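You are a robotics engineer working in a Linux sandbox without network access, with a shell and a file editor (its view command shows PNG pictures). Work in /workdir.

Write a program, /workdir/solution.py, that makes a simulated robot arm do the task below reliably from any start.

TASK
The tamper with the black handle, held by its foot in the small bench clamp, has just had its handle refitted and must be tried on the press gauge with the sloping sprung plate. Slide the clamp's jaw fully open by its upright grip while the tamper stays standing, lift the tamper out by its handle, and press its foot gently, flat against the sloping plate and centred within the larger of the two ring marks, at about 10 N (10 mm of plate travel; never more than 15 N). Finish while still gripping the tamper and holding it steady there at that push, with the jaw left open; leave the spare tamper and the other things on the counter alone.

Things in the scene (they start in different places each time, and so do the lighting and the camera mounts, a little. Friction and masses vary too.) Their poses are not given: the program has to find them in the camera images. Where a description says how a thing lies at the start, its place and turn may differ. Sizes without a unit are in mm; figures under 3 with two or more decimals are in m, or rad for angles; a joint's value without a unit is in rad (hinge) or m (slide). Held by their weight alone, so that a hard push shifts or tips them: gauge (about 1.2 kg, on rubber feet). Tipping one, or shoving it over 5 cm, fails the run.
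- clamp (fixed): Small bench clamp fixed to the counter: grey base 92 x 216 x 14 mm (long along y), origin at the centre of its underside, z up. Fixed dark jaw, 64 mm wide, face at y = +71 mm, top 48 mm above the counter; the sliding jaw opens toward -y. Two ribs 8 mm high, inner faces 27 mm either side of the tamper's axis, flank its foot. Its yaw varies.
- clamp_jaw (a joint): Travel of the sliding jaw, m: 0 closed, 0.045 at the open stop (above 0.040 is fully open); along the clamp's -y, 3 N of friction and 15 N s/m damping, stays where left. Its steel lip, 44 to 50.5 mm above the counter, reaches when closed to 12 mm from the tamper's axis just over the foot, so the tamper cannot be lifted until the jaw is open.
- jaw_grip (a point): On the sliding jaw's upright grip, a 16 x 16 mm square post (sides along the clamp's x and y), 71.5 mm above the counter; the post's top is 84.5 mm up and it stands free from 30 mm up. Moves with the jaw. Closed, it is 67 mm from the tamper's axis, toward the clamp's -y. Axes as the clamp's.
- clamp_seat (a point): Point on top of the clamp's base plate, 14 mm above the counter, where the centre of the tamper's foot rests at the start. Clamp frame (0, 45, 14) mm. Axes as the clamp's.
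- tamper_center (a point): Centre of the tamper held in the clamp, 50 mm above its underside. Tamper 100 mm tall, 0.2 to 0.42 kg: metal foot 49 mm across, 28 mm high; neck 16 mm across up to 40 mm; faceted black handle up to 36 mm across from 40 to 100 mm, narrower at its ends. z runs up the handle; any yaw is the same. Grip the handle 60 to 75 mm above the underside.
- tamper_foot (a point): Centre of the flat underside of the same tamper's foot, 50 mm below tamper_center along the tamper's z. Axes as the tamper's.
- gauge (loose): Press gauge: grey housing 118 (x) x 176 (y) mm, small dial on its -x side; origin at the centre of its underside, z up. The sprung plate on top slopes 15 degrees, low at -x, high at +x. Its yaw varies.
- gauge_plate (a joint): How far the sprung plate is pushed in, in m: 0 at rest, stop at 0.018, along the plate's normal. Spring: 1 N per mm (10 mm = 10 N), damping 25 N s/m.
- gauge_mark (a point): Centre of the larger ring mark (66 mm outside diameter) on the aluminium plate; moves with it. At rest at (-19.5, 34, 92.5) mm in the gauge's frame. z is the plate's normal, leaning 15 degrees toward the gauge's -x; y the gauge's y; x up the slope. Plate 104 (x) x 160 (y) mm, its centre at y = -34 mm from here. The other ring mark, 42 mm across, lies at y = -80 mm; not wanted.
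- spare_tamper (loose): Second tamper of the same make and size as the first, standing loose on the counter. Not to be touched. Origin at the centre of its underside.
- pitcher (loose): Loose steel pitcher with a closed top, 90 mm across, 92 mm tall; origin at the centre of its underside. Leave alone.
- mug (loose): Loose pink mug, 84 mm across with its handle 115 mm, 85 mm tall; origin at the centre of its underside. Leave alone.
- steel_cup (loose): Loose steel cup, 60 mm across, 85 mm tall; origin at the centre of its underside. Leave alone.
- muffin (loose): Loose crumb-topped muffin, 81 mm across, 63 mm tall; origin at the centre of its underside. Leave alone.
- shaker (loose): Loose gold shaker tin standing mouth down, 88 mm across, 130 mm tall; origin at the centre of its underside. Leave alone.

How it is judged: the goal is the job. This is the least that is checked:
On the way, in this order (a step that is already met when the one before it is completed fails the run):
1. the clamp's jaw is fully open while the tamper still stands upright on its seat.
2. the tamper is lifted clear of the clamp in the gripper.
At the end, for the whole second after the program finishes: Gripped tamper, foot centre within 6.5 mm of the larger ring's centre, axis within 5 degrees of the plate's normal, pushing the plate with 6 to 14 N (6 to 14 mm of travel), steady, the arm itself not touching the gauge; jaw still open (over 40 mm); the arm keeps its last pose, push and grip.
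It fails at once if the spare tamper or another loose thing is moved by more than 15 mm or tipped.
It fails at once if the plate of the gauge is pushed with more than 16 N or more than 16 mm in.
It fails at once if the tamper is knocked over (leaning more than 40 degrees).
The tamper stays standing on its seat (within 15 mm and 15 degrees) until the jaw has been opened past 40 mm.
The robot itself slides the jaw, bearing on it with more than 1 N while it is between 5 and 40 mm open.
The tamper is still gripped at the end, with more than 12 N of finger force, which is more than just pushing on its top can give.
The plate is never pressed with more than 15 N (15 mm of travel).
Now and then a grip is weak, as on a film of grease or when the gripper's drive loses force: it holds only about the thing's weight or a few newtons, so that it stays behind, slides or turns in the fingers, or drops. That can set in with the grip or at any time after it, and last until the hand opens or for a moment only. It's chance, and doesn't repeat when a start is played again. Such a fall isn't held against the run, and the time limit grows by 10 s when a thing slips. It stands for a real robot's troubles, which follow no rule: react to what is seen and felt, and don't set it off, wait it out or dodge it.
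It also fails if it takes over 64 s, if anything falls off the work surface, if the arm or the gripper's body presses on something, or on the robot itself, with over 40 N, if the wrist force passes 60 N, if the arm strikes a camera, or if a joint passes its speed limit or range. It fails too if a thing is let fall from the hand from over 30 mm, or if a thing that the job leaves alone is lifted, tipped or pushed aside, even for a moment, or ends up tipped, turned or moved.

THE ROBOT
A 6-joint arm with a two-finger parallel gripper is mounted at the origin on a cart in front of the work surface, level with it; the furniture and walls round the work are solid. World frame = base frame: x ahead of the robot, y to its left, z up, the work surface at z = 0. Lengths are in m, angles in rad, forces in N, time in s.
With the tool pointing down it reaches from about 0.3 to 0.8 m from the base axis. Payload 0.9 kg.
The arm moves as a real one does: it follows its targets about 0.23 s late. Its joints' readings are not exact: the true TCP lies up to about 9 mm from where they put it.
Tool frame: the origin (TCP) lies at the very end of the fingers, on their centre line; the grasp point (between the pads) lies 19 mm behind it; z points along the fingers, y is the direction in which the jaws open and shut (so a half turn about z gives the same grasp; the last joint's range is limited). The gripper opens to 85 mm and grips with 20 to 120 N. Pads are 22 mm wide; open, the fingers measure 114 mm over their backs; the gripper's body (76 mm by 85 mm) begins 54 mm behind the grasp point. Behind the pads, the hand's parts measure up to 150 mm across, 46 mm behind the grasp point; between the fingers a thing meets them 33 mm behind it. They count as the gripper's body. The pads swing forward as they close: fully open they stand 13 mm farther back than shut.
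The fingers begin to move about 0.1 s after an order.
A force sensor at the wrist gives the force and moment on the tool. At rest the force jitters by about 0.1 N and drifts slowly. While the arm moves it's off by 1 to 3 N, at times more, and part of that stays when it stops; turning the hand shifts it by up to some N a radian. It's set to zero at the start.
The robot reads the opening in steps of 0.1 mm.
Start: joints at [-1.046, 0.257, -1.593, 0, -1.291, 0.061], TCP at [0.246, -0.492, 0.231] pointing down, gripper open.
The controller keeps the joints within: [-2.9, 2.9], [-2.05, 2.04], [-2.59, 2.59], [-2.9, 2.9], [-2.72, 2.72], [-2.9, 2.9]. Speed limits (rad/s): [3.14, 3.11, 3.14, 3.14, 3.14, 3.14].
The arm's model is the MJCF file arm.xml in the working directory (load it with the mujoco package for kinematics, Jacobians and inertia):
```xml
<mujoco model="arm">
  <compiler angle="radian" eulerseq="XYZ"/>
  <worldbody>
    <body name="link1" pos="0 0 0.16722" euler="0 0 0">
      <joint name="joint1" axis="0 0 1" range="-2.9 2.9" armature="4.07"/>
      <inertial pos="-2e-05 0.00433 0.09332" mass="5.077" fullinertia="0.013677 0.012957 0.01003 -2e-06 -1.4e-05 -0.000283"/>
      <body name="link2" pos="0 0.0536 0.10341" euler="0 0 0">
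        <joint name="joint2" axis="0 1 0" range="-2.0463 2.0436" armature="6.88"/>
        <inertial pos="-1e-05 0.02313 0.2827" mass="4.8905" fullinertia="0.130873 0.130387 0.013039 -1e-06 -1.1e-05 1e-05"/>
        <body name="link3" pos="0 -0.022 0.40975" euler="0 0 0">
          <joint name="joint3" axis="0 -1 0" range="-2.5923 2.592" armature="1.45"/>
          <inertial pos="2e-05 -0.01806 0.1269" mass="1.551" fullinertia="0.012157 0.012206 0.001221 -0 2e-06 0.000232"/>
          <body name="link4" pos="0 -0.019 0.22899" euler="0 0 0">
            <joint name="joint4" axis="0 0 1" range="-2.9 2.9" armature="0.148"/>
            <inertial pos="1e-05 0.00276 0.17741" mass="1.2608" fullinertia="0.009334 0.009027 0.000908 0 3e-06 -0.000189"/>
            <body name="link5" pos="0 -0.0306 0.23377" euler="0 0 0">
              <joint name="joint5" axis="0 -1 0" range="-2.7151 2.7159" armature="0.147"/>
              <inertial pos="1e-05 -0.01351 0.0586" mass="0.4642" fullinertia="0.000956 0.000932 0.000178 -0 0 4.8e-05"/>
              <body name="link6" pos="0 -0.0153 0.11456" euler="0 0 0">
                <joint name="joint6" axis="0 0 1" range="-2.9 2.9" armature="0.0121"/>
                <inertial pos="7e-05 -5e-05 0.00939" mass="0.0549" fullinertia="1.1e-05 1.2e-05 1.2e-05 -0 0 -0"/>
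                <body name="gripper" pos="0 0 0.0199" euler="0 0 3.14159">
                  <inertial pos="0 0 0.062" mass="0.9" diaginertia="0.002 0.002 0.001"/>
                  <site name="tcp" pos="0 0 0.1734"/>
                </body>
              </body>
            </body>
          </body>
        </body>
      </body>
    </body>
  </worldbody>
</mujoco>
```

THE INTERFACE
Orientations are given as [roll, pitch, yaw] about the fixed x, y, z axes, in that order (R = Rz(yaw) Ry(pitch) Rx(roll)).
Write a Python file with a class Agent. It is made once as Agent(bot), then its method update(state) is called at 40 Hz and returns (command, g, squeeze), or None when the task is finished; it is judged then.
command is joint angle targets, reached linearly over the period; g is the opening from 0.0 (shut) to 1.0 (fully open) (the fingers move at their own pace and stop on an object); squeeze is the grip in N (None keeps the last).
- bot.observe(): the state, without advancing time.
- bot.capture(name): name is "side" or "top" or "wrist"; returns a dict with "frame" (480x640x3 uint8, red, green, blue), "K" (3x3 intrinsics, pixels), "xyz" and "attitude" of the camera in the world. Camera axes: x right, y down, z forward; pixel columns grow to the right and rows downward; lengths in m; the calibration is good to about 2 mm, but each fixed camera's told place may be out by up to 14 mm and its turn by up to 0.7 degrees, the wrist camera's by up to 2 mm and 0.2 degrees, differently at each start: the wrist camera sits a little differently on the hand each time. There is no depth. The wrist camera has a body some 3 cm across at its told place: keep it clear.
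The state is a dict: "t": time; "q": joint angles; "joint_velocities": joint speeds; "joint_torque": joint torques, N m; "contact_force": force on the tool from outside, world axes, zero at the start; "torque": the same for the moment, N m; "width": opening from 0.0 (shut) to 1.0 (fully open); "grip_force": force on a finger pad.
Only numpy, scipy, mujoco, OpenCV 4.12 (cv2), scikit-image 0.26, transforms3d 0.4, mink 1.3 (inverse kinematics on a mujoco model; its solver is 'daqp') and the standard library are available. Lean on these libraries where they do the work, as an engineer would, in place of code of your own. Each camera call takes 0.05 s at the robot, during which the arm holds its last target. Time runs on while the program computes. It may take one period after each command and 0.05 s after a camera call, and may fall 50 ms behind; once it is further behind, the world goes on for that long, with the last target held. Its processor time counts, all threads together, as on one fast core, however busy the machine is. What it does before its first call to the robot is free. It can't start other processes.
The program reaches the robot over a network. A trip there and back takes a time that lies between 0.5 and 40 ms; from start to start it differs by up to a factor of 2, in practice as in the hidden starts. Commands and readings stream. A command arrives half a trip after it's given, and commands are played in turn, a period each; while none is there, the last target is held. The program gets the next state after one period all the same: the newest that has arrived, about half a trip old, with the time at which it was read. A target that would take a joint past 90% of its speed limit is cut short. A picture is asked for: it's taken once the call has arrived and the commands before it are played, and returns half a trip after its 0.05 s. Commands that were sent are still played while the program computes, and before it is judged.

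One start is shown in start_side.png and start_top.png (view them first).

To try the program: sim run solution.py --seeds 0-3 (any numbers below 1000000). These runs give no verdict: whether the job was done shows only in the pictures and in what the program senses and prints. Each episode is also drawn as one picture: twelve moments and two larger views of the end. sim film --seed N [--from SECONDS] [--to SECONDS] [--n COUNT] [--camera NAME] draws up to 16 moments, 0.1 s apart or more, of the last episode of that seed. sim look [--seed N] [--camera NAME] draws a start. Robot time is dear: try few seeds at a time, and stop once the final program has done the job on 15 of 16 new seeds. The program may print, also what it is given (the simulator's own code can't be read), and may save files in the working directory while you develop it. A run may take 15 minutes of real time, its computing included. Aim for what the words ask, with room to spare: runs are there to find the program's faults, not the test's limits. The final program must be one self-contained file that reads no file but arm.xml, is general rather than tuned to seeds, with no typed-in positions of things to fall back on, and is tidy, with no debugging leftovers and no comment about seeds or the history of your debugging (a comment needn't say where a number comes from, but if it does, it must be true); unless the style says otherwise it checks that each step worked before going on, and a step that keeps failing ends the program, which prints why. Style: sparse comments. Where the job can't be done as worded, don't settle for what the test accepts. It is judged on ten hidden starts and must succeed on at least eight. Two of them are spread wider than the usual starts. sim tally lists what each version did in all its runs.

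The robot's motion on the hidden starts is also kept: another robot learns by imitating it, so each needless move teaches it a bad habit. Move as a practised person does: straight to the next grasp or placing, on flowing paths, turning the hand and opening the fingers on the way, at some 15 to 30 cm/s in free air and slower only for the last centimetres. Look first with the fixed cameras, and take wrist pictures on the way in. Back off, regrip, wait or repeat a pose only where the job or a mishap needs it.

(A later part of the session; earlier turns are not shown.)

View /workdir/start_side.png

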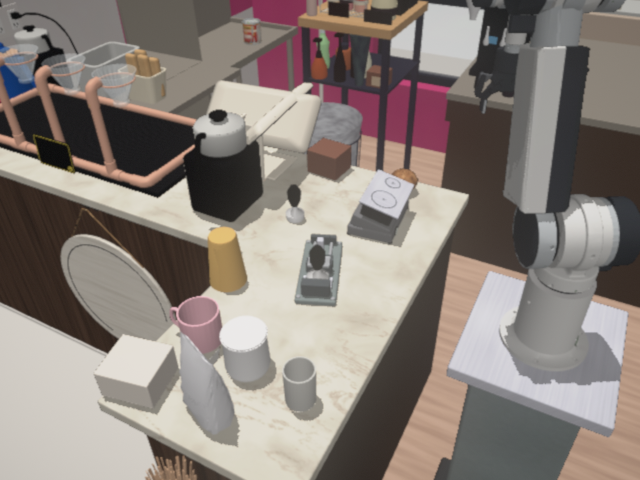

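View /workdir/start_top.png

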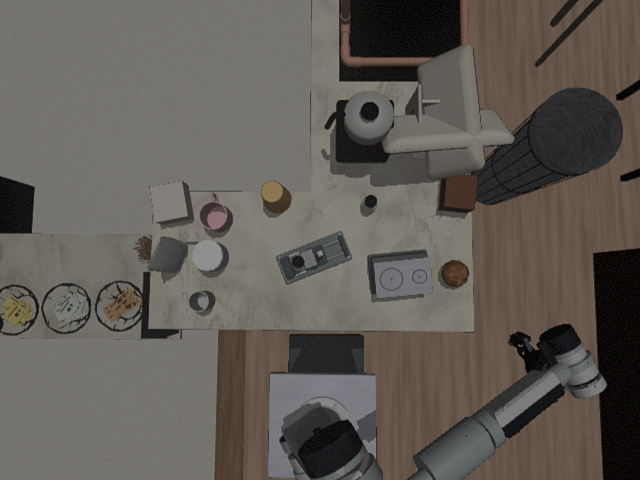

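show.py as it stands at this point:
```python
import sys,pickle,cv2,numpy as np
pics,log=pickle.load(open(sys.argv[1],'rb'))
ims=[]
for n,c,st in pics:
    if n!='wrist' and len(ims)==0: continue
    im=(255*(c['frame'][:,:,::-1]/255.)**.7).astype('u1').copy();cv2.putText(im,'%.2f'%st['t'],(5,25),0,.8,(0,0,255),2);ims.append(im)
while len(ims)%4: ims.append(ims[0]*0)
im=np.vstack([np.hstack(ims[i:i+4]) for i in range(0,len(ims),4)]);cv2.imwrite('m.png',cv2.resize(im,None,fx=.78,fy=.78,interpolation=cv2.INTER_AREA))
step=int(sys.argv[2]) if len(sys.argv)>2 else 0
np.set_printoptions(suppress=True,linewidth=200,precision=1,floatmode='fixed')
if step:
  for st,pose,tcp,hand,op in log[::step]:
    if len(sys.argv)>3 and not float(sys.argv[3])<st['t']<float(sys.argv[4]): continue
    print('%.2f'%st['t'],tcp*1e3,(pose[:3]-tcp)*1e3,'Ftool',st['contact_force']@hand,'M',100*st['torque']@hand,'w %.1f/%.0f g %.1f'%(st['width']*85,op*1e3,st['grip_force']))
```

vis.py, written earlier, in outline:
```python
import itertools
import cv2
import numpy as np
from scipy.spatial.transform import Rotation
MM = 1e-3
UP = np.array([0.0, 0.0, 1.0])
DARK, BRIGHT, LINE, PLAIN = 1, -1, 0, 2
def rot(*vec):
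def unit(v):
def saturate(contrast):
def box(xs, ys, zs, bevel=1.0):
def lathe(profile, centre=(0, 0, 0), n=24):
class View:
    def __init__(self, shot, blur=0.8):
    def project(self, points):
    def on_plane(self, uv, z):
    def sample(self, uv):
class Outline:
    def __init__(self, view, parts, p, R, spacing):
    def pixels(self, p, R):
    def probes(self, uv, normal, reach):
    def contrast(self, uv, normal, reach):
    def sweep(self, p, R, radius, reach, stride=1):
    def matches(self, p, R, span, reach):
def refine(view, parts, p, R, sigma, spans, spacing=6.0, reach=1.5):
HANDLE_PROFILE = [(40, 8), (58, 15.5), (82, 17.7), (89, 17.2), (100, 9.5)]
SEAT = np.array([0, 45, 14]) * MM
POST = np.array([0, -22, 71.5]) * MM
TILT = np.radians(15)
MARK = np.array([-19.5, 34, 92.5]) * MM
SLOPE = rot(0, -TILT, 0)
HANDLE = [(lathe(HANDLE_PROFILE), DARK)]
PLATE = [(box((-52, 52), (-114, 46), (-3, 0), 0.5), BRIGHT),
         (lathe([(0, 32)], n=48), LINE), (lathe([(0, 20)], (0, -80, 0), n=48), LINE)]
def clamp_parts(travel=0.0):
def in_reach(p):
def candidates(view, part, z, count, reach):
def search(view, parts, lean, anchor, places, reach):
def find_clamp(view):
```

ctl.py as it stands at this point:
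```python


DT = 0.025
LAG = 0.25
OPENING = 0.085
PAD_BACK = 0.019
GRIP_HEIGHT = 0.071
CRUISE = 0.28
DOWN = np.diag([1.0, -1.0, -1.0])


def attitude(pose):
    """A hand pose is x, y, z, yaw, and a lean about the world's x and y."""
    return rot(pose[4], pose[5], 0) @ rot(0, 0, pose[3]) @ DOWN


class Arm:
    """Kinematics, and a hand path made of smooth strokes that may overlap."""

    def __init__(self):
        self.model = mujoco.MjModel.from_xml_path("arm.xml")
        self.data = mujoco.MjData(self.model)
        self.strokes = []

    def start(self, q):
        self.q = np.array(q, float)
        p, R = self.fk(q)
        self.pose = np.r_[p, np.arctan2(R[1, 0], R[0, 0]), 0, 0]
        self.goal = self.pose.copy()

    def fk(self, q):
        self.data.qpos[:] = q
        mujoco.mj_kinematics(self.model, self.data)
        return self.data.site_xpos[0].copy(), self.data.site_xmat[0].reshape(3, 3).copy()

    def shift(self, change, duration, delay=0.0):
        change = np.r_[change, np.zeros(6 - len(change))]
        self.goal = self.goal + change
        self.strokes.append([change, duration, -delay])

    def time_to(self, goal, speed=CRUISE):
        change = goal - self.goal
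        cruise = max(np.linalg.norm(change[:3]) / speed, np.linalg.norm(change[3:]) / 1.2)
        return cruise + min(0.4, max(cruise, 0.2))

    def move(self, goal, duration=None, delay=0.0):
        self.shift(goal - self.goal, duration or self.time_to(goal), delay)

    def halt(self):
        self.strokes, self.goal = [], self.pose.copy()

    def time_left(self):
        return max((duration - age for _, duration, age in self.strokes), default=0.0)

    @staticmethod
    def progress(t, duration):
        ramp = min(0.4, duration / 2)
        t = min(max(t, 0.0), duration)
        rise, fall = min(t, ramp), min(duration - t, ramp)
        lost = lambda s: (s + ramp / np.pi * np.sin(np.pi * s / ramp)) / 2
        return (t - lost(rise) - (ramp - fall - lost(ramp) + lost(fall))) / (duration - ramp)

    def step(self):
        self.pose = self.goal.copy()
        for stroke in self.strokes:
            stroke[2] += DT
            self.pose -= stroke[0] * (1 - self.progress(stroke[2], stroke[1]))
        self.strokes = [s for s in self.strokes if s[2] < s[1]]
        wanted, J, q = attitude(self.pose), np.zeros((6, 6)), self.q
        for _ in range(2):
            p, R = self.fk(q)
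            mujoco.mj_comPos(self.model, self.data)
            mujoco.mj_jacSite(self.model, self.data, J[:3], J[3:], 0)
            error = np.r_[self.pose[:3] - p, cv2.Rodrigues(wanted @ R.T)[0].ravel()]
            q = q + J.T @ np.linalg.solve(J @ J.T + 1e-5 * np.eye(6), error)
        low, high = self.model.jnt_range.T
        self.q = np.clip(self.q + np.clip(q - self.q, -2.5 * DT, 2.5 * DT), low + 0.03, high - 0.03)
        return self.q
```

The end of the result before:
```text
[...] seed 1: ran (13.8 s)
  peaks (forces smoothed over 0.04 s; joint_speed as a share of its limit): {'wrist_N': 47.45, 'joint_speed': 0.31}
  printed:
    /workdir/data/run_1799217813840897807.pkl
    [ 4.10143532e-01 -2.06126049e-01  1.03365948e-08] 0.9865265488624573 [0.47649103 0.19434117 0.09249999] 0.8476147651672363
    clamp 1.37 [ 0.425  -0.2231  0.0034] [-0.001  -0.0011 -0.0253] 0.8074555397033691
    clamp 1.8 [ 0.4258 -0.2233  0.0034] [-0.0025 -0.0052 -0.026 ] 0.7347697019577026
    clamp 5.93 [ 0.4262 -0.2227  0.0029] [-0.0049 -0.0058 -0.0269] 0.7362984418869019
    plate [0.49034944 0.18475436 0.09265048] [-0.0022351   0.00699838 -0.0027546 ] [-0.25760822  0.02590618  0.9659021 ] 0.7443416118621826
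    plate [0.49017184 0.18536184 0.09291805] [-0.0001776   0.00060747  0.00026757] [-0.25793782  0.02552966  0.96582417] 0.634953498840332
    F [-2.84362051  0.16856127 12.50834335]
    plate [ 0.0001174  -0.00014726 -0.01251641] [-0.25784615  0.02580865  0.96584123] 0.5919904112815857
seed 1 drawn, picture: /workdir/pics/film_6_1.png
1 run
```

```bash
cd /workdir; sed -i 's/(ramp - fall - lost(ramp) + lost(fall)))/lost(ramp) + lost(fall))/' ctl.py; python show.py $(ls data/run_* | tail -1) 4
```

View /workdir/m.png

```text
0.00 [ 245.9 -491.6  230.7] [ 0.0  0.0 -0.0] Ftool [0.0 0.0 0.0] M [-0.1 -0.6 -0.2] w 85.0/85 g 0.0
0.17 [ 245.9 -491.6  230.7] [ 1.4  2.2 -0.6] Ftool [-0.1 -0.0  0.0] M [-0.6 -0.1 -0.1] w 85.0/85 g 0.0
0.27 [ 245.9 -491.6  230.7] [ 7.2 11.6 -3.2] Ftool [-0.2 -0.1  0.1] M [-0.3 -0.6 -0.5] w 85.0/85 g 0.0
0.37 [ 247.2 -490.8  230.4] [17.0 28.6 -7.9] Ftool [ 0.5  0.7 -0.1] M [-3.8  2.8 -0.6] w 85.0/85 g 0.0
0.47 [ 251.5 -483.6  228.0] [ 26.8  44.1 -11.7] Ftool [-0.1  0.3 -0.6] M [-4.1  1.7  0.1] w 85.0/85 g 0.0
0.57 [ 259.7 -470.7  224.4] [ 32.9  54.3 -14.6] Ftool [-0.4 -0.8 -1.6] M [-3.2  2.6 -0.7] w 85.0/85 g 0.0
0.67 [ 271.1 -453.3  219.8] [ 35.9  60.1 -16.4] Ftool [-0.2  1.1  1.3] M [-1.7  0.2 -0.6] w 85.0/85 g 0.0
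0.77 [ 284.2 -433.1  214.4] [ 37.1  63.0 -17.4] Ftool [-0.6 -0.2  0.6] M [-0.7  1.0  0.0] w 85.0/85 g 0.0
0.87 [ 298.2 -411.3  208.5] [ 37.5  64.4 -18.0] Ftool [-0.3  0.8  1.0] M [-0.4  0.5  1.1] w 85.0/85 g 0.0
0.97 [ 312.4 -388.9  202.3] [ 37.7  65.1 -18.2] Ftool [ 0.1 -0.3  0.2] M [-0.7  1.0  1.2] w 85.0/85 g 0.0
1.07 [ 326.8 -366.1  196.0] [ 37.7  65.5 -18.4] Ftool [ 0.2  2.4 -0.2] M [ 0.1 -0.1  1.4] w 85.0/85 g 0.0
1.17 [ 341.2 -343.1  189.6] [ 37.6  65.7 -18.4] Ftool [0.7 2.7 1.7] M [-0.0  0.4  1.6] w 85.0/85 g 0.0
1.27 [ 355.6 -320.1  183.2] [ 25.6  46.4 -13.1] Ftool [-0.5  0.6 -0.3] M [ 0.4 -1.2  2.4] w 85.0/85 g 0.0
1.37 [ 367.7 -299.8  177.7] [17.3 32.3 -9.2] Ftool [-0.8 -0.1 -1.1] M [ 3.7 -3.6  2.9] w 85.0/85 g 0.0
1.55 [ 379.5 -279.2  172.1] [16.5 24.5 -7.8] Ftool [-0.2  1.4 -0.1] M [-0.2 -1.6  2.5] w 85.0/85 g 0.0
1.65 [ 384.4 -271.9  170.4] [ 30.6  32.3 -15.6] Ftool [-0.4  2.6  0.5] M [-4.3  1.4  2.1] w 85.0/85 g 0.0
1.75 [ 393.3 -262.4  168.6] [ 24.5  24.8 -26.9] Ftool [ 0.4  2.5 -0.0] M [-2.0 -0.0  2.8] w 85.0/85 g 0.0
1.93 [ 410.1 -246.6  155.0] [ 12.6   3.5 -31.3] Ftool [ 0.2  0.7 -0.4] M [ 1.1 -2.2  2.3] w 85.0/45 g 0.0
2.02 [ 416.0 -243.6  146.2] [  8.5  -1.4 -43.0] Ftool [ 0.3  1.8 -0.0] M [ 0.6 -3.2  1.7] w 82.7/45 g 0.0
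2.12 [ 420.4 -244.1  133.0] [  4.2  -0.9 -35.5] Ftool [-0.5  2.3 -0.6] M [0.3 0.1 2.4] w 69.5/45 g 0.0
2.23 [ 422.1 -244.6  117.3] [  2.7  -0.5 -24.6] Ftool [-0.4 -0.0  0.6] M [0.1 0.2 2.9] w 55.2/45 g 0.0
2.33 [ 423.0 -244.9  106.3] [  1.9  -0.3 -26.1] Ftool [ 0.6  1.7 -0.1] M [-0.8 -0.0  2.5] w 45.1/45 g 0.0
2.42 [ 424.4 -245.3   98.0] [  0.6   0.2 -36.8] Ftool [ 1.1  2.0 -0.5] M [-0.2  0.6  3.4] w 45.1/45 g 0.0
2.52 [ 425.3 -245.6   87.0] [ -0.4   0.4 -31.0] Ftool [-0.1  2.2 -1.5] M [-0.6  0.8  2.4] w 45.1/45 g 0.0
2.62 [ 425.0 -245.3   73.4] [ -0.0   0.1 -17.4] Ftool [ 0.0  1.8 -0.6] M [-0.9  0.8  2.4] w 45.1/0 g 0.0
2.73 [ 424.4 -245.0   64.2] [ 0.5 -0.2 -8.2] Ftool [1.4 1.8 0.5] M [-0.3 -0.7  3.1] w 42.6/0 g 0.0
2.83 [ 424.7 -245.1   60.0] [ 0.2 -0.1 -4.0] Ftool [0.7 1.8 0.0] M [-0.3 -0.3  3.2] w 28.1/0 g 0.0
2.92 [ 424.0 -245.2   58.6] [ 0.9  0.0 -2.7] Ftool [  1.6  10.3 -23.8] M [-111.8   38.1    9.3] w 15.5/0 g 32.9
3.02 [ 424.0 -245.2   58.6] [ 0.9  0.1 -2.7] Ftool [ -1.2  11.6 -25.4] M [-130.8  -39.4    7.1] w 15.5/0 g 33.2
3.12 [ 424.0 -245.2   58.6] [ 0.9  0.1 -2.6] Ftool [ -2.0  13.0 -26.3] M [-151.7  -49.5    6.9] w 15.5/0 g 33.3
3.30 [ 424.1 -245.2   58.6] [ 0.9 -0.1 -2.6] Ftool [ -2.1  13.8 -26.9] M [-167.0  -57.4    6.6] w 15.5/0 g 33.4
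3.40 [ 424.1 -245.2   58.6] [ 0.9 -2.2 -2.6] Ftool [ -2.5  13.8 -27.1] M [-169.7  -58.5    6.6] w 15.5/0 g 33.4
3.50 [ 424.1 -245.2   58.6] [ 0.7 -7.5 -2.6] Ftool [ -2.6  14.2 -29.5] M [-174.9  -59.2    6.7] w 15.5/0 g 33.7
3.60 [ 424.1 -245.6   58.6] [  0.5 -15.3  -2.5] Ftool [ -3.2  15.9 -37.4] M [-212.3  -68.2   14.5] w 15.5/0 g 35.1
3.70 [ 424.0 -248.9   58.6] [  0.3 -21.0  -2.5] Ftool [ -3.4  18.3 -38.9] M [-256.3  -77.4   18.0] w 15.5/0 g 35.4
3.80 [ 423.8 -254.7   58.6] [  0.5 -17.6  -2.5] Ftool [ -4.0  18.0 -40.1] M [-260.3  -81.0   17.7] w 15.5/0 g 35.5
3.90 [ 423.6 -261.3   58.6] [  0.6 -13.1  -2.5] Ftool [ -3.3  19.8 -41.4] M [-269.4  -72.9   12.4] w 15.5/0 g 35.6
4.00 [ 423.4 -266.2   58.6] [  0.6 -13.5  -2.5] Ftool [ -3.4  19.1 -40.1] M [-264.6  -72.3   13.0] w 15.5/0 g 35.5
4.10 [ 423.3 -270.1   58.6] [  0.5 -17.8  -2.5] Ftool [ -3.6  18.8 -39.4] M [-262.2  -74.4   15.2] w 15.5/0 g 35.4
4.20 [ 423.1 -274.9   58.6] [  0.6 -15.7  -2.5] Ftool [ -3.1  19.0 -39.4] M [-264.4  -76.9   15.6] w 15.5/0 g 35.4
4.30 [ 423.0 -280.5   58.6] [  0.8 -10.7  -2.6] Ftool [ -3.4  19.0 -40.5] M [-273.4  -71.1   13.0] w 15.5/0 g 35.5
4.40 [ 422.8 -284.8   58.7] [ 0.9 -7.0 -2.6] Ftool [ -3.0  19.3 -40.7] M [-270.0  -67.6   11.5] w 15.5/0 g 35.4
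4.50 [ 422.7 -287.3   58.7] [ 1.0 -5.1 -2.6] Ftool [ -2.7  18.7 -40.1] M [-268.6  -64.2   11.8] w 15.5/0 g 35.3
4.60 [ 422.7 -288.8   58.7] [ 1.0 -4.2 -2.6] Ftool [ -2.6  18.7 -39.7] M [-269.1  -64.3   13.8] w 15.5/0 g 35.3
4.70 [ 422.7 -289.8   58.7] [ 1.0 -3.8 -2.6] Ftool [ -2.4  19.0 -39.1] M [-269.2  -63.1   13.9] w 15.5/0 g 35.3
4.80 [ 422.6 -290.5   58.7] [ 1.1 -3.7 -2.6] Ftool [ -7.4  17.2 -40.0] M [-238.4 -139.5   14.6] w 15.5/0 g 35.3
4.90 [ 422.6 -290.5   58.7] [ 1.1 -4.1 -2.6] Ftool [ -9.7  17.4 -41.3] M [-231.8 -180.8   17.7] w 15.5/68 g 35.9
5.08 [ 422.6 -290.6   58.6] [ 1.1 -4.1 -2.5] Ftool [-13.9  17.2 -43.0] M [-221.3 -249.7   20.2] w 15.5/68 g 36.4
5.18 [ 424.4 -292.0   56.8] [-0.7 -2.7 -0.7] Ftool [0.2 2.1 0.8] M [-1.5 -1.8  3.2] w 25.0/68 g 0.0
5.28 [ 423.6 -292.1   55.3] [ 0.1 -2.5  0.9] Ftool [0.6 1.7 0.1] M [1.1 0.4 2.4] w 39.9/68 g 0.0
5.38 [ 423.0 -292.8   54.9] [0.7 0.4 4.4] Ftool [ 0.8  1.9 -0.1] M [-0.6  0.7  2.8] w 54.7/68 g 0.0
5.48 [ 423.0 -293.3   55.1] [ 0.9 10.3 14.8] Ftool [ 0.7  1.9 -0.3] M [-0.4  2.0  2.7] w 67.6/68 g 0.0
5.58 [ 422.4 -292.5   56.5] [ 2.0 27.5 17.1] Ftool [1.0 2.2 1.0] M [-3.8  2.7  2.8] w 68.0/68 g 0.0
5.68 [ 424.2 -287.7   63.3] [ 0.8 45.5 21.0] Ftool [1.3 1.5 0.6] M [0.7 6.4 2.6] w 68.0/68 g 0.0
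5.78 [ 424.7 -274.0   70.4] [ 0.7 49.3 18.7] Ftool [1.0 1.6 1.0] M [-1.3  4.2  2.3] w 68.0/68 g 0.0
5.88 [ 425.8 -255.6   78.5] [-0.3 33.1 10.2] Ftool [0.2 2.1 0.2] M [-0.6 -3.2  3.2] w 68.0/68 g 0.0
6.07 [ 426.8 -232.2   86.7] [-1.0 19.2 -1.9] Ftool [ 0.8  1.2 -1.1] M [-0.3 -3.5  2.5] w 68.0/68 g 0.0
6.17 [ 426.2 -225.4   86.9] [ 0.3 30.7 -7.4] Ftool [ 1.4  1.6 -0.3] M [-0.0  2.5  2.8] w 68.0/68 g 0.0
6.27 [ 424.9 -216.4   84.5] [ 2.0 38.8 -5.4] Ftool [ 1.2  2.2 -0.6] M [-1.2  3.8  3.1] w 68.0/68 g 0.0
6.37 [ 425.4 -202.9   81.9] [  1.7  25.5 -10.7] Ftool [0.4 2.3 1.1] M [-1.1 -1.8  1.8] w 68.0/68 g 0.0
6.47 [ 426.7 -190.7   79.6] [  0.4  13.3 -10.9] Ftool [0.4 1.6 0.3] M [ 0.2 -4.3  2.3] w 68.0/68 g 0.0
6.64 [ 427.7 -181.2   74.4] [-0.6  3.8 -5.7] Ftool [ 0.6  1.8 -0.2] M [-0.9 -1.1  2.2] w 68.0/0 g 0.0
6.74 [ 427.8 -179.5   72.6] [-0.7  2.1 -3.9] Ftool [ 1.2  1.7 -0.3] M [0.1 0.2 2.6] w 65.5/0 g 0.0
6.84 [ 427.5 -178.6   70.9] [-0.4  1.2 -2.2] Ftool [0.1 1.9 0.7] M [-0.6 -0.9  2.7] w 51.4/0 g 0.0
6.94 [ 427.1 -178.1   69.8] [-0.1  0.7 -1.1] Ftool [ 0.6  4.4 -2.2] M [-41.5   2.9   1.7] w 36.3/0 g 0.9
7.04 [ 427.3 -178.0   69.8] [-0.2  0.6 -1.2] Ftool [  1.1   5.0 -20.4] M [-50.6   9.6  -0.3] w 33.4/0 g 67.4
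7.14 [ 427.3 -178.0   69.8] [-0.3  0.6 -1.2] Ftool [  1.5   5.1 -20.6] M [-52.5  13.2  -0.1] w 33.4/0 g 67.4
7.32 [ 427.3 -178.0   69.8] [-0.3  0.6 -0.6] Ftool [  1.7   5.3 -20.9] M [-55.0  16.6  -1.0] w 33.4/0 g 67.4
7.42 [ 427.3 -178.0   69.8] [-0.3  0.4  5.1] Ftool [  1.8   5.5 -20.7] M [-55.4  16.7  -1.3] w 33.4/0 g 67.4
7.52 [ 427.3 -178.0   69.8] [-0.3 -0.1 20.0] Ftool [  1.8   5.1 -20.3] M [-47.9  17.6  -0.6] w 33.4/0 g 67.4
7.62 [ 425.4 -177.3   71.0] [ 1.7 -1.5 41.4] Ftool [1.0 1.9 4.1] M [4.5 0.8 2.8] w 33.2/0 g 69.6
7.72 [ 423.3 -176.6   80.2] [ 3.7 -3.0 57.3] Ftool [1.0 2.0 3.3] M [-3.5  6.7  2.7] w 33.2/0 g 69.7
7.82 [ 425.1 -177.2   98.0] [ 1.9 -2.6 46.2] Ftool [0.4 3.1 1.1] M [1.1 0.7 3.3] w 33.2/0 g 69.7
8.00 [ 426.9 -177.8  127.8] [ 0.1 -1.6 22.1] Ftool [0.2 2.3 1.6] M [ 0.4 -0.3  2.4] w 33.2/0 g 69.7
8.10 [ 426.9 -177.8  136.3] [ 0.8  4.3 28.4] Ftool [0.6 2.3 2.3] M [1.2 0.5 2.5] w 33.2/0 g 69.7
8.20 [ 426.5 -177.7  144.5] [ 3.1 20.1 42.7] Ftool [-0.5  1.7  4.0] M [1.5 0.2 3.2] w 33.2/0 g 69.7
8.30 [ 426.5 -175.0  157.0] [ 5.9 42.3 36.1] Ftool [0.6 2.9 2.6] M [-2.5  9.5  2.3] w 33.2/0 g 69.7
8.40 [ 429.1 -164.1  172.9] [ 6.4 59.3 19.9] Ftool [1.7 1.5 1.9] M [-7.1  7.7  2.9] w 33.2/0 g 69.8
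8.50 [ 434.7 -146.3  185.7] [ 4.0 69.2  6.6] Ftool [1.4 1.1 2.2] M [5.4 7.9 2.9] w 33.2/0 g 69.8
8.60 [ 436.5 -122.7  191.2] [ 5.3 73.5  0.8] Ftool [-0.7  3.5  3.1] M [-10.5   1.2   3.1] w 33.2/0 g 69.8
8.70 [439.5 -96.4 193.3] [ 5.5 74.9 -1.7] Ftool [1.2 2.0 3.4] M [-7.2  1.8  2.7] w 33.2/0 g 69.7
8.80 [442.6 -69.1 194.2] [ 5.5 75.5 -2.9] Ftool [1.7 1.8 2.5] M [-10.1   0.4   3.0] w 33.2/0 g 69.7
8.90 [445.7 -41.9 194.5] [ 5.5 76.2 -3.5] Ftool [1.9 3.6 4.0] M [-12.0  -0.1   3.5] w 33.2/0 g 69.7
9.00 [448.7 -14.4 194.4] [ 5.6 76.5 -3.8] Ftool [1.5 3.0 3.0] M [-14.9  -0.8   3.4] w 33.2/0 g 69.7
9.10 [451.8  13.1 194.2] [ 5.7 76.7 -3.9] Ftool [1.7 3.0 2.3] M [-17.7  -0.9   3.8] w 33.2/0 g 69.7
9.28 [457.4  63.4 195.2] [ 3.2 54.3 -5.3] Ftool [-0.6  1.8  1.1] M [-20.5  -9.6   3.2] w 33.2/0 g 69.7
9.38 [459.0  84.8 195.7] [ 2.4 40.7 -5.9] Ftool [0.7 4.3 1.6] M [-22.8  -3.7   3.8] w 33.2/0 g 69.8
9.48 [459.5 102.3 194.4] [ 2.6 29.4 -4.7] Ftool [-0.4  3.2  2.4] M [-24.3  -9.6   3.3] w 33.2/0 g 69.7
9.58 [459.3 114.6 193.0] [ 4.7 33.6 -3.5] Ftool [-0.6  3.6  0.9] M [-28.8  -3.2   4.4] w 33.2/0 g 69.8
9.68 [460.2 125.3 192.7] [ 6.6 48.1 -3.5] Ftool [1.6 2.5 1.7] M [-28.4   2.8   3.0] w 33.2/0 g 69.8
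9.86 [463.9 152.6 192.7] [ 3.8 28.0 -3.8] Ftool [0.6 2.4 1.6] M [-27.4  -8.7   4.1] w 33.2/0 g 69.8
9.96 [464.8 166.1 192.1] [ 3.4 15.3 -7.0] Ftool [0.0 3.9 2.1] M [-32.5 -10.5   4.0] w 33.2/0 g 69.8
10.06 [466.2 173.6 191.1] [  3.6  10.0 -15.4] Ftool [-0.2  2.5  1.1] M [-30.4  -6.3   4.5] w 33.2/0 g 69.8
10.16 [467.7 177.9 187.5] [  2.2   6.0 -13.1] Ftool [0.8 3.3 0.8] M [-31.4  -3.4   3.6] w 33.2/0 g 69.8
10.26 [469.5 180.9 182.9] [  1.5   4.6 -15.5] Ftool [0.8 2.6 1.0] M [-31.9  -2.5   3.9] w 33.2/0 g 69.8
10.43 [471.8 184.4 174.5] [  0.0   2.2 -12.4] Ftool [0.3 2.9 0.7] M [-30.1  -3.7   4.4] w 33.2/0 g 69.8
10.53 [471.6 185.3 168.4] [ 0.9  1.4 -8.6] Ftool [0.6 3.7 2.4] M [-33.5  -2.3   4.8] w 33.2/0 g 69.8
10.63 [471.8 185.9 164.8] [  2.1   0.8 -10.7] Ftool [0.7 3.2 2.2] M [-32.3  -2.4   4.3] w 33.2/0 g 69.8
10.73 [472.6 186.5 161.8] [ 1.5  0.2 -8.5] Ftool [0.7 3.2 1.6] M [-30.9  -2.1   3.5] w 33.2/0 g 69.8
10.83 [473.0 186.8 158.2] [ 2.1 -0.1 -9.1] Ftool [-0.3  3.6  1.4] M [-32.0  -2.2   3.7] w 33.2/0 g 69.8
10.93 [473.6 187.2 155.2] [ 2.4 -0.5 -9.1] Ftool [0.5 3.2 1.3] M [-32.3  -2.0   4.6] w 33.2/0 g 69.8
11.03 [474.3 187.8 151.7] [ 1.7 -1.0 -5.7] Ftool [0.6 3.3 1.2] M [-31.2  -3.0   4.2] w 33.2/0 g 69.8
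11.13 [474.6 188.0 148.8] [ 1.3 -1.3 -2.7] Ftool [0.3 3.5 2.0] M [-32.9  -3.5   4.2] w 33.2/0 g 69.8
11.23 [475.1 187.9 147.4] [ 0.9 -1.1 -1.4] Ftool [0.7 3.7 0.5] M [-35.7  -4.7   4.4] w 33.2/0 g 69.8
11.33 [475.6 187.6 146.9] [ 0.6 -0.8 -1.9] Ftool [0.2 3.6 0.0] M [-36.4  -7.2   3.6] w 33.2/0 g 69.9
11.43 [476.0 187.3 146.5] [ 1.1 -0.6 -4.4] Ftool [ 0.6  3.8 -0.3] M [-37.8  -9.9   3.2] w 33.2/0 g 69.9
11.53 [476.4 187.1 145.6] [ 1.2 -0.5 -5.4] Ftool [ 0.8  3.7 -1.7] M [-43.0 -10.9   2.9] w 33.2/0 g 70.0
11.63 [476.9 187.0 143.8] [ 0.9 -0.4 -4.6] Ftool [ 0.3  4.6 -3.5] M [-46.2 -14.4   3.2] w 33.2/0 g 70.2
11.73 [477.4 186.9 142.1] [ 1.2 -0.4 -5.8] Ftool [ 0.3  4.4 -4.7] M [-50.3 -16.2   3.7] w 33.2/0 g 70.4
11.83 [477.8 186.9 140.5] [ 1.3 -0.4 -6.1] Ftool [ 0.5  5.0 -7.6] M [-60.8 -14.5   2.7] w 33.2/0 g 70.5
11.93 [478.4 186.8 138.4] [ 0.7 -0.3 -4.0] Ftool [ 0.4  5.0 -9.2] M [-65.2 -14.3   2.7] w 33.2/0 g 70.7
12.03 [478.8 186.8 136.9] [ 0.3 -0.3 -2.4] Ftool [  0.5   5.2 -10.3] M [-71.4 -15.0   2.6] w 33.2/0 g 70.8
12.13 [479.1 186.8 136.1] [ 0.0 -0.3 -1.6] Ftool [  0.3   6.0 -11.1] M [-77.0 -13.1   2.8] w 33.2/0 g 70.9
12.23 [479.2 186.8 135.7] [-0.1 -0.3 -1.2] Ftool [  0.0   6.2 -11.6] M [-81.1 -12.4   3.2] w 33.2/0 g 70.9
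12.33 [479.2 186.8 135.5] [-0.2 -0.3 -1.0] Ftool [  0.5   6.1 -11.8] M [-82.3 -11.0   3.2] w 33.2/0 g 70.9
```

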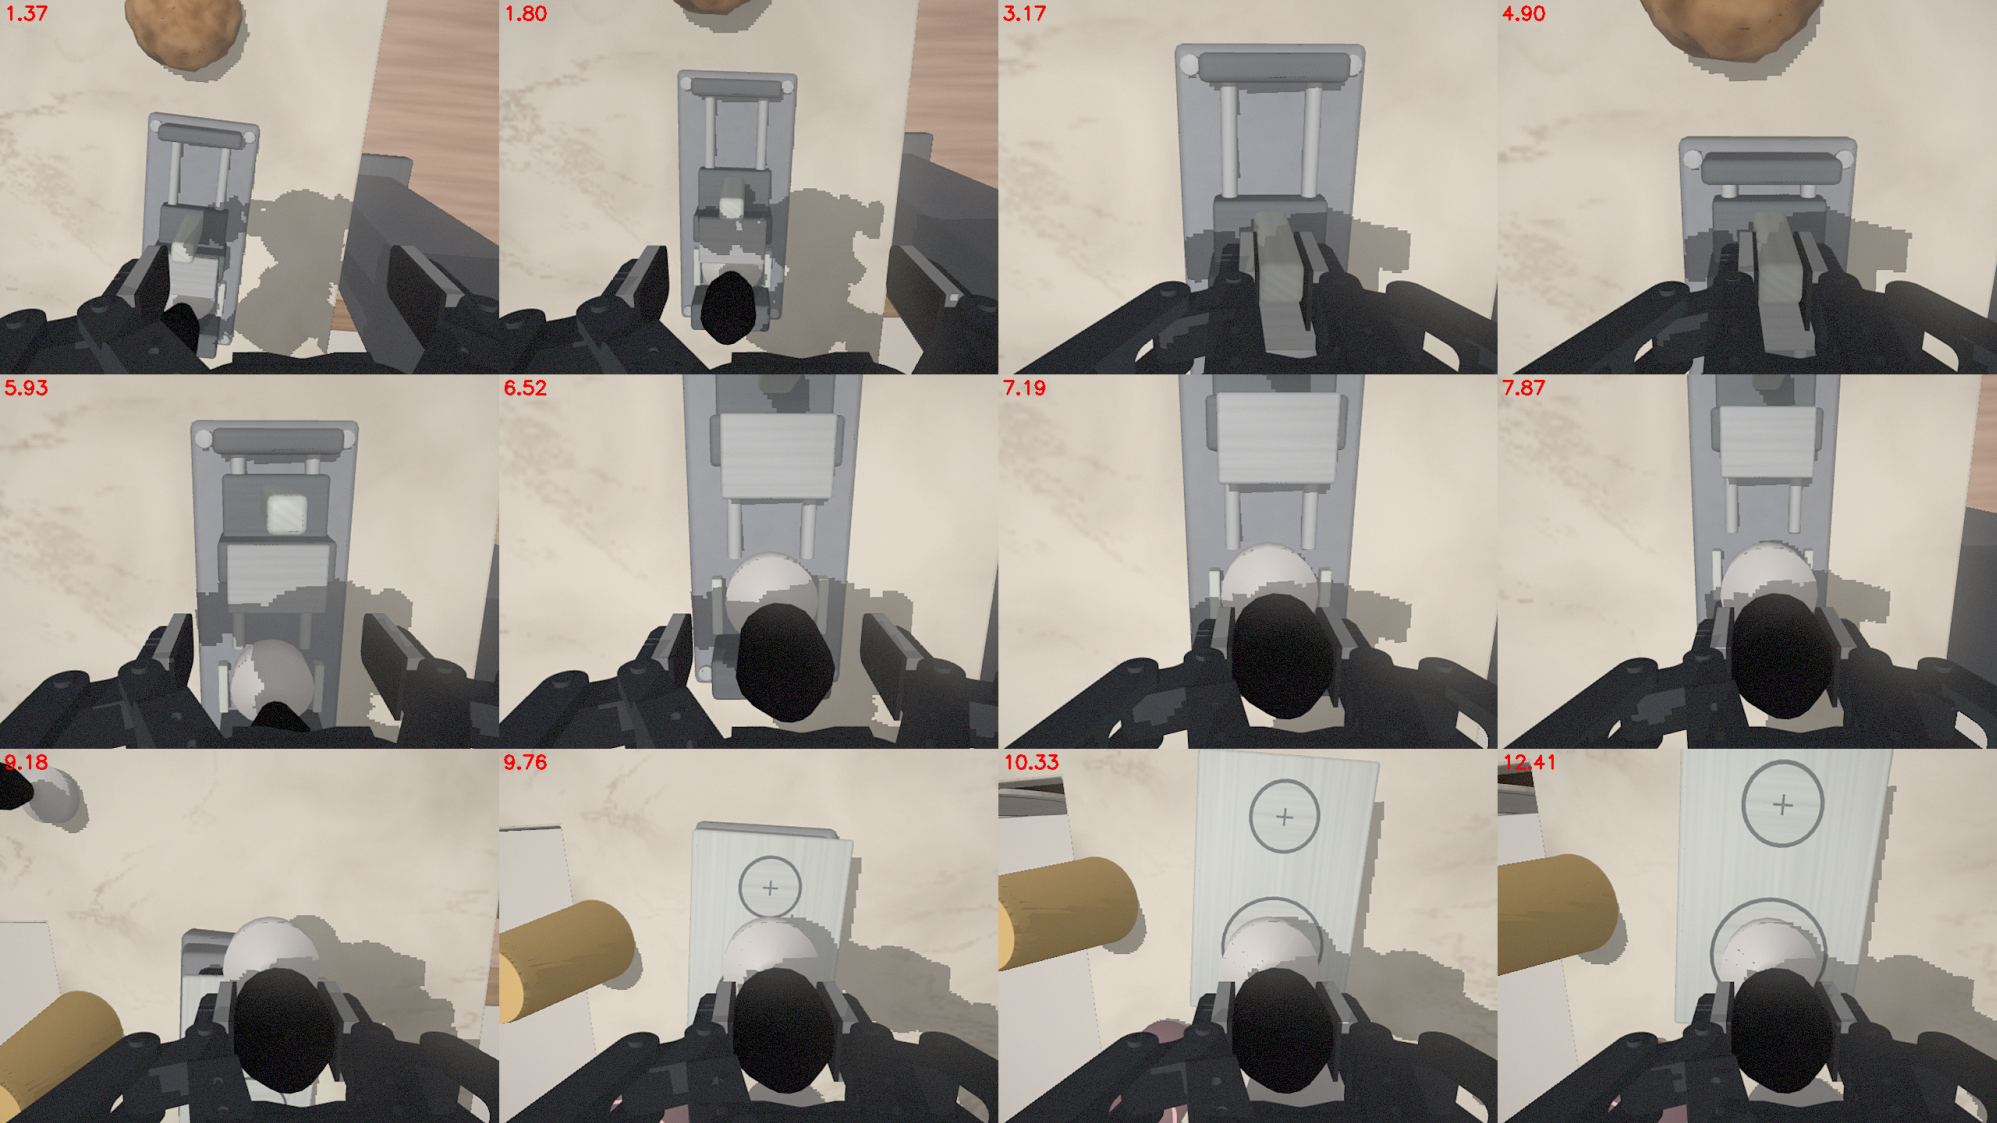

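```bash
cd /workdir; python - <<'E'
import pickle,glob,cv2,numpy as np
from vis import *
pics,log=pickle.load(open(sorted(glob.glob('data/run_*'))[-1],'rb'))
g=lambda a:(255*(a/255.)**.6).astype(np.uint8)
ims=[cv2.resize(g(pics[i][1]['frame'][190:480,250:470,::-1]),None,fx=3,fy=3,interpolation=cv2.INTER_CUBIC) for i in (6,8,12)]
t,s,p,l=pickle.load(open('data/dev1.pkl','rb'))
a=cv2.resize(g(p[4][0]['frame'][0:145,0:145,::-1]),None,fx=6,fy=6,interpolation=cv2.INTER_CUBIC)
cv2.imwrite('m.png',np.hstack(ims+[a[:,:760]]))
E
```

View /workdir/m.png

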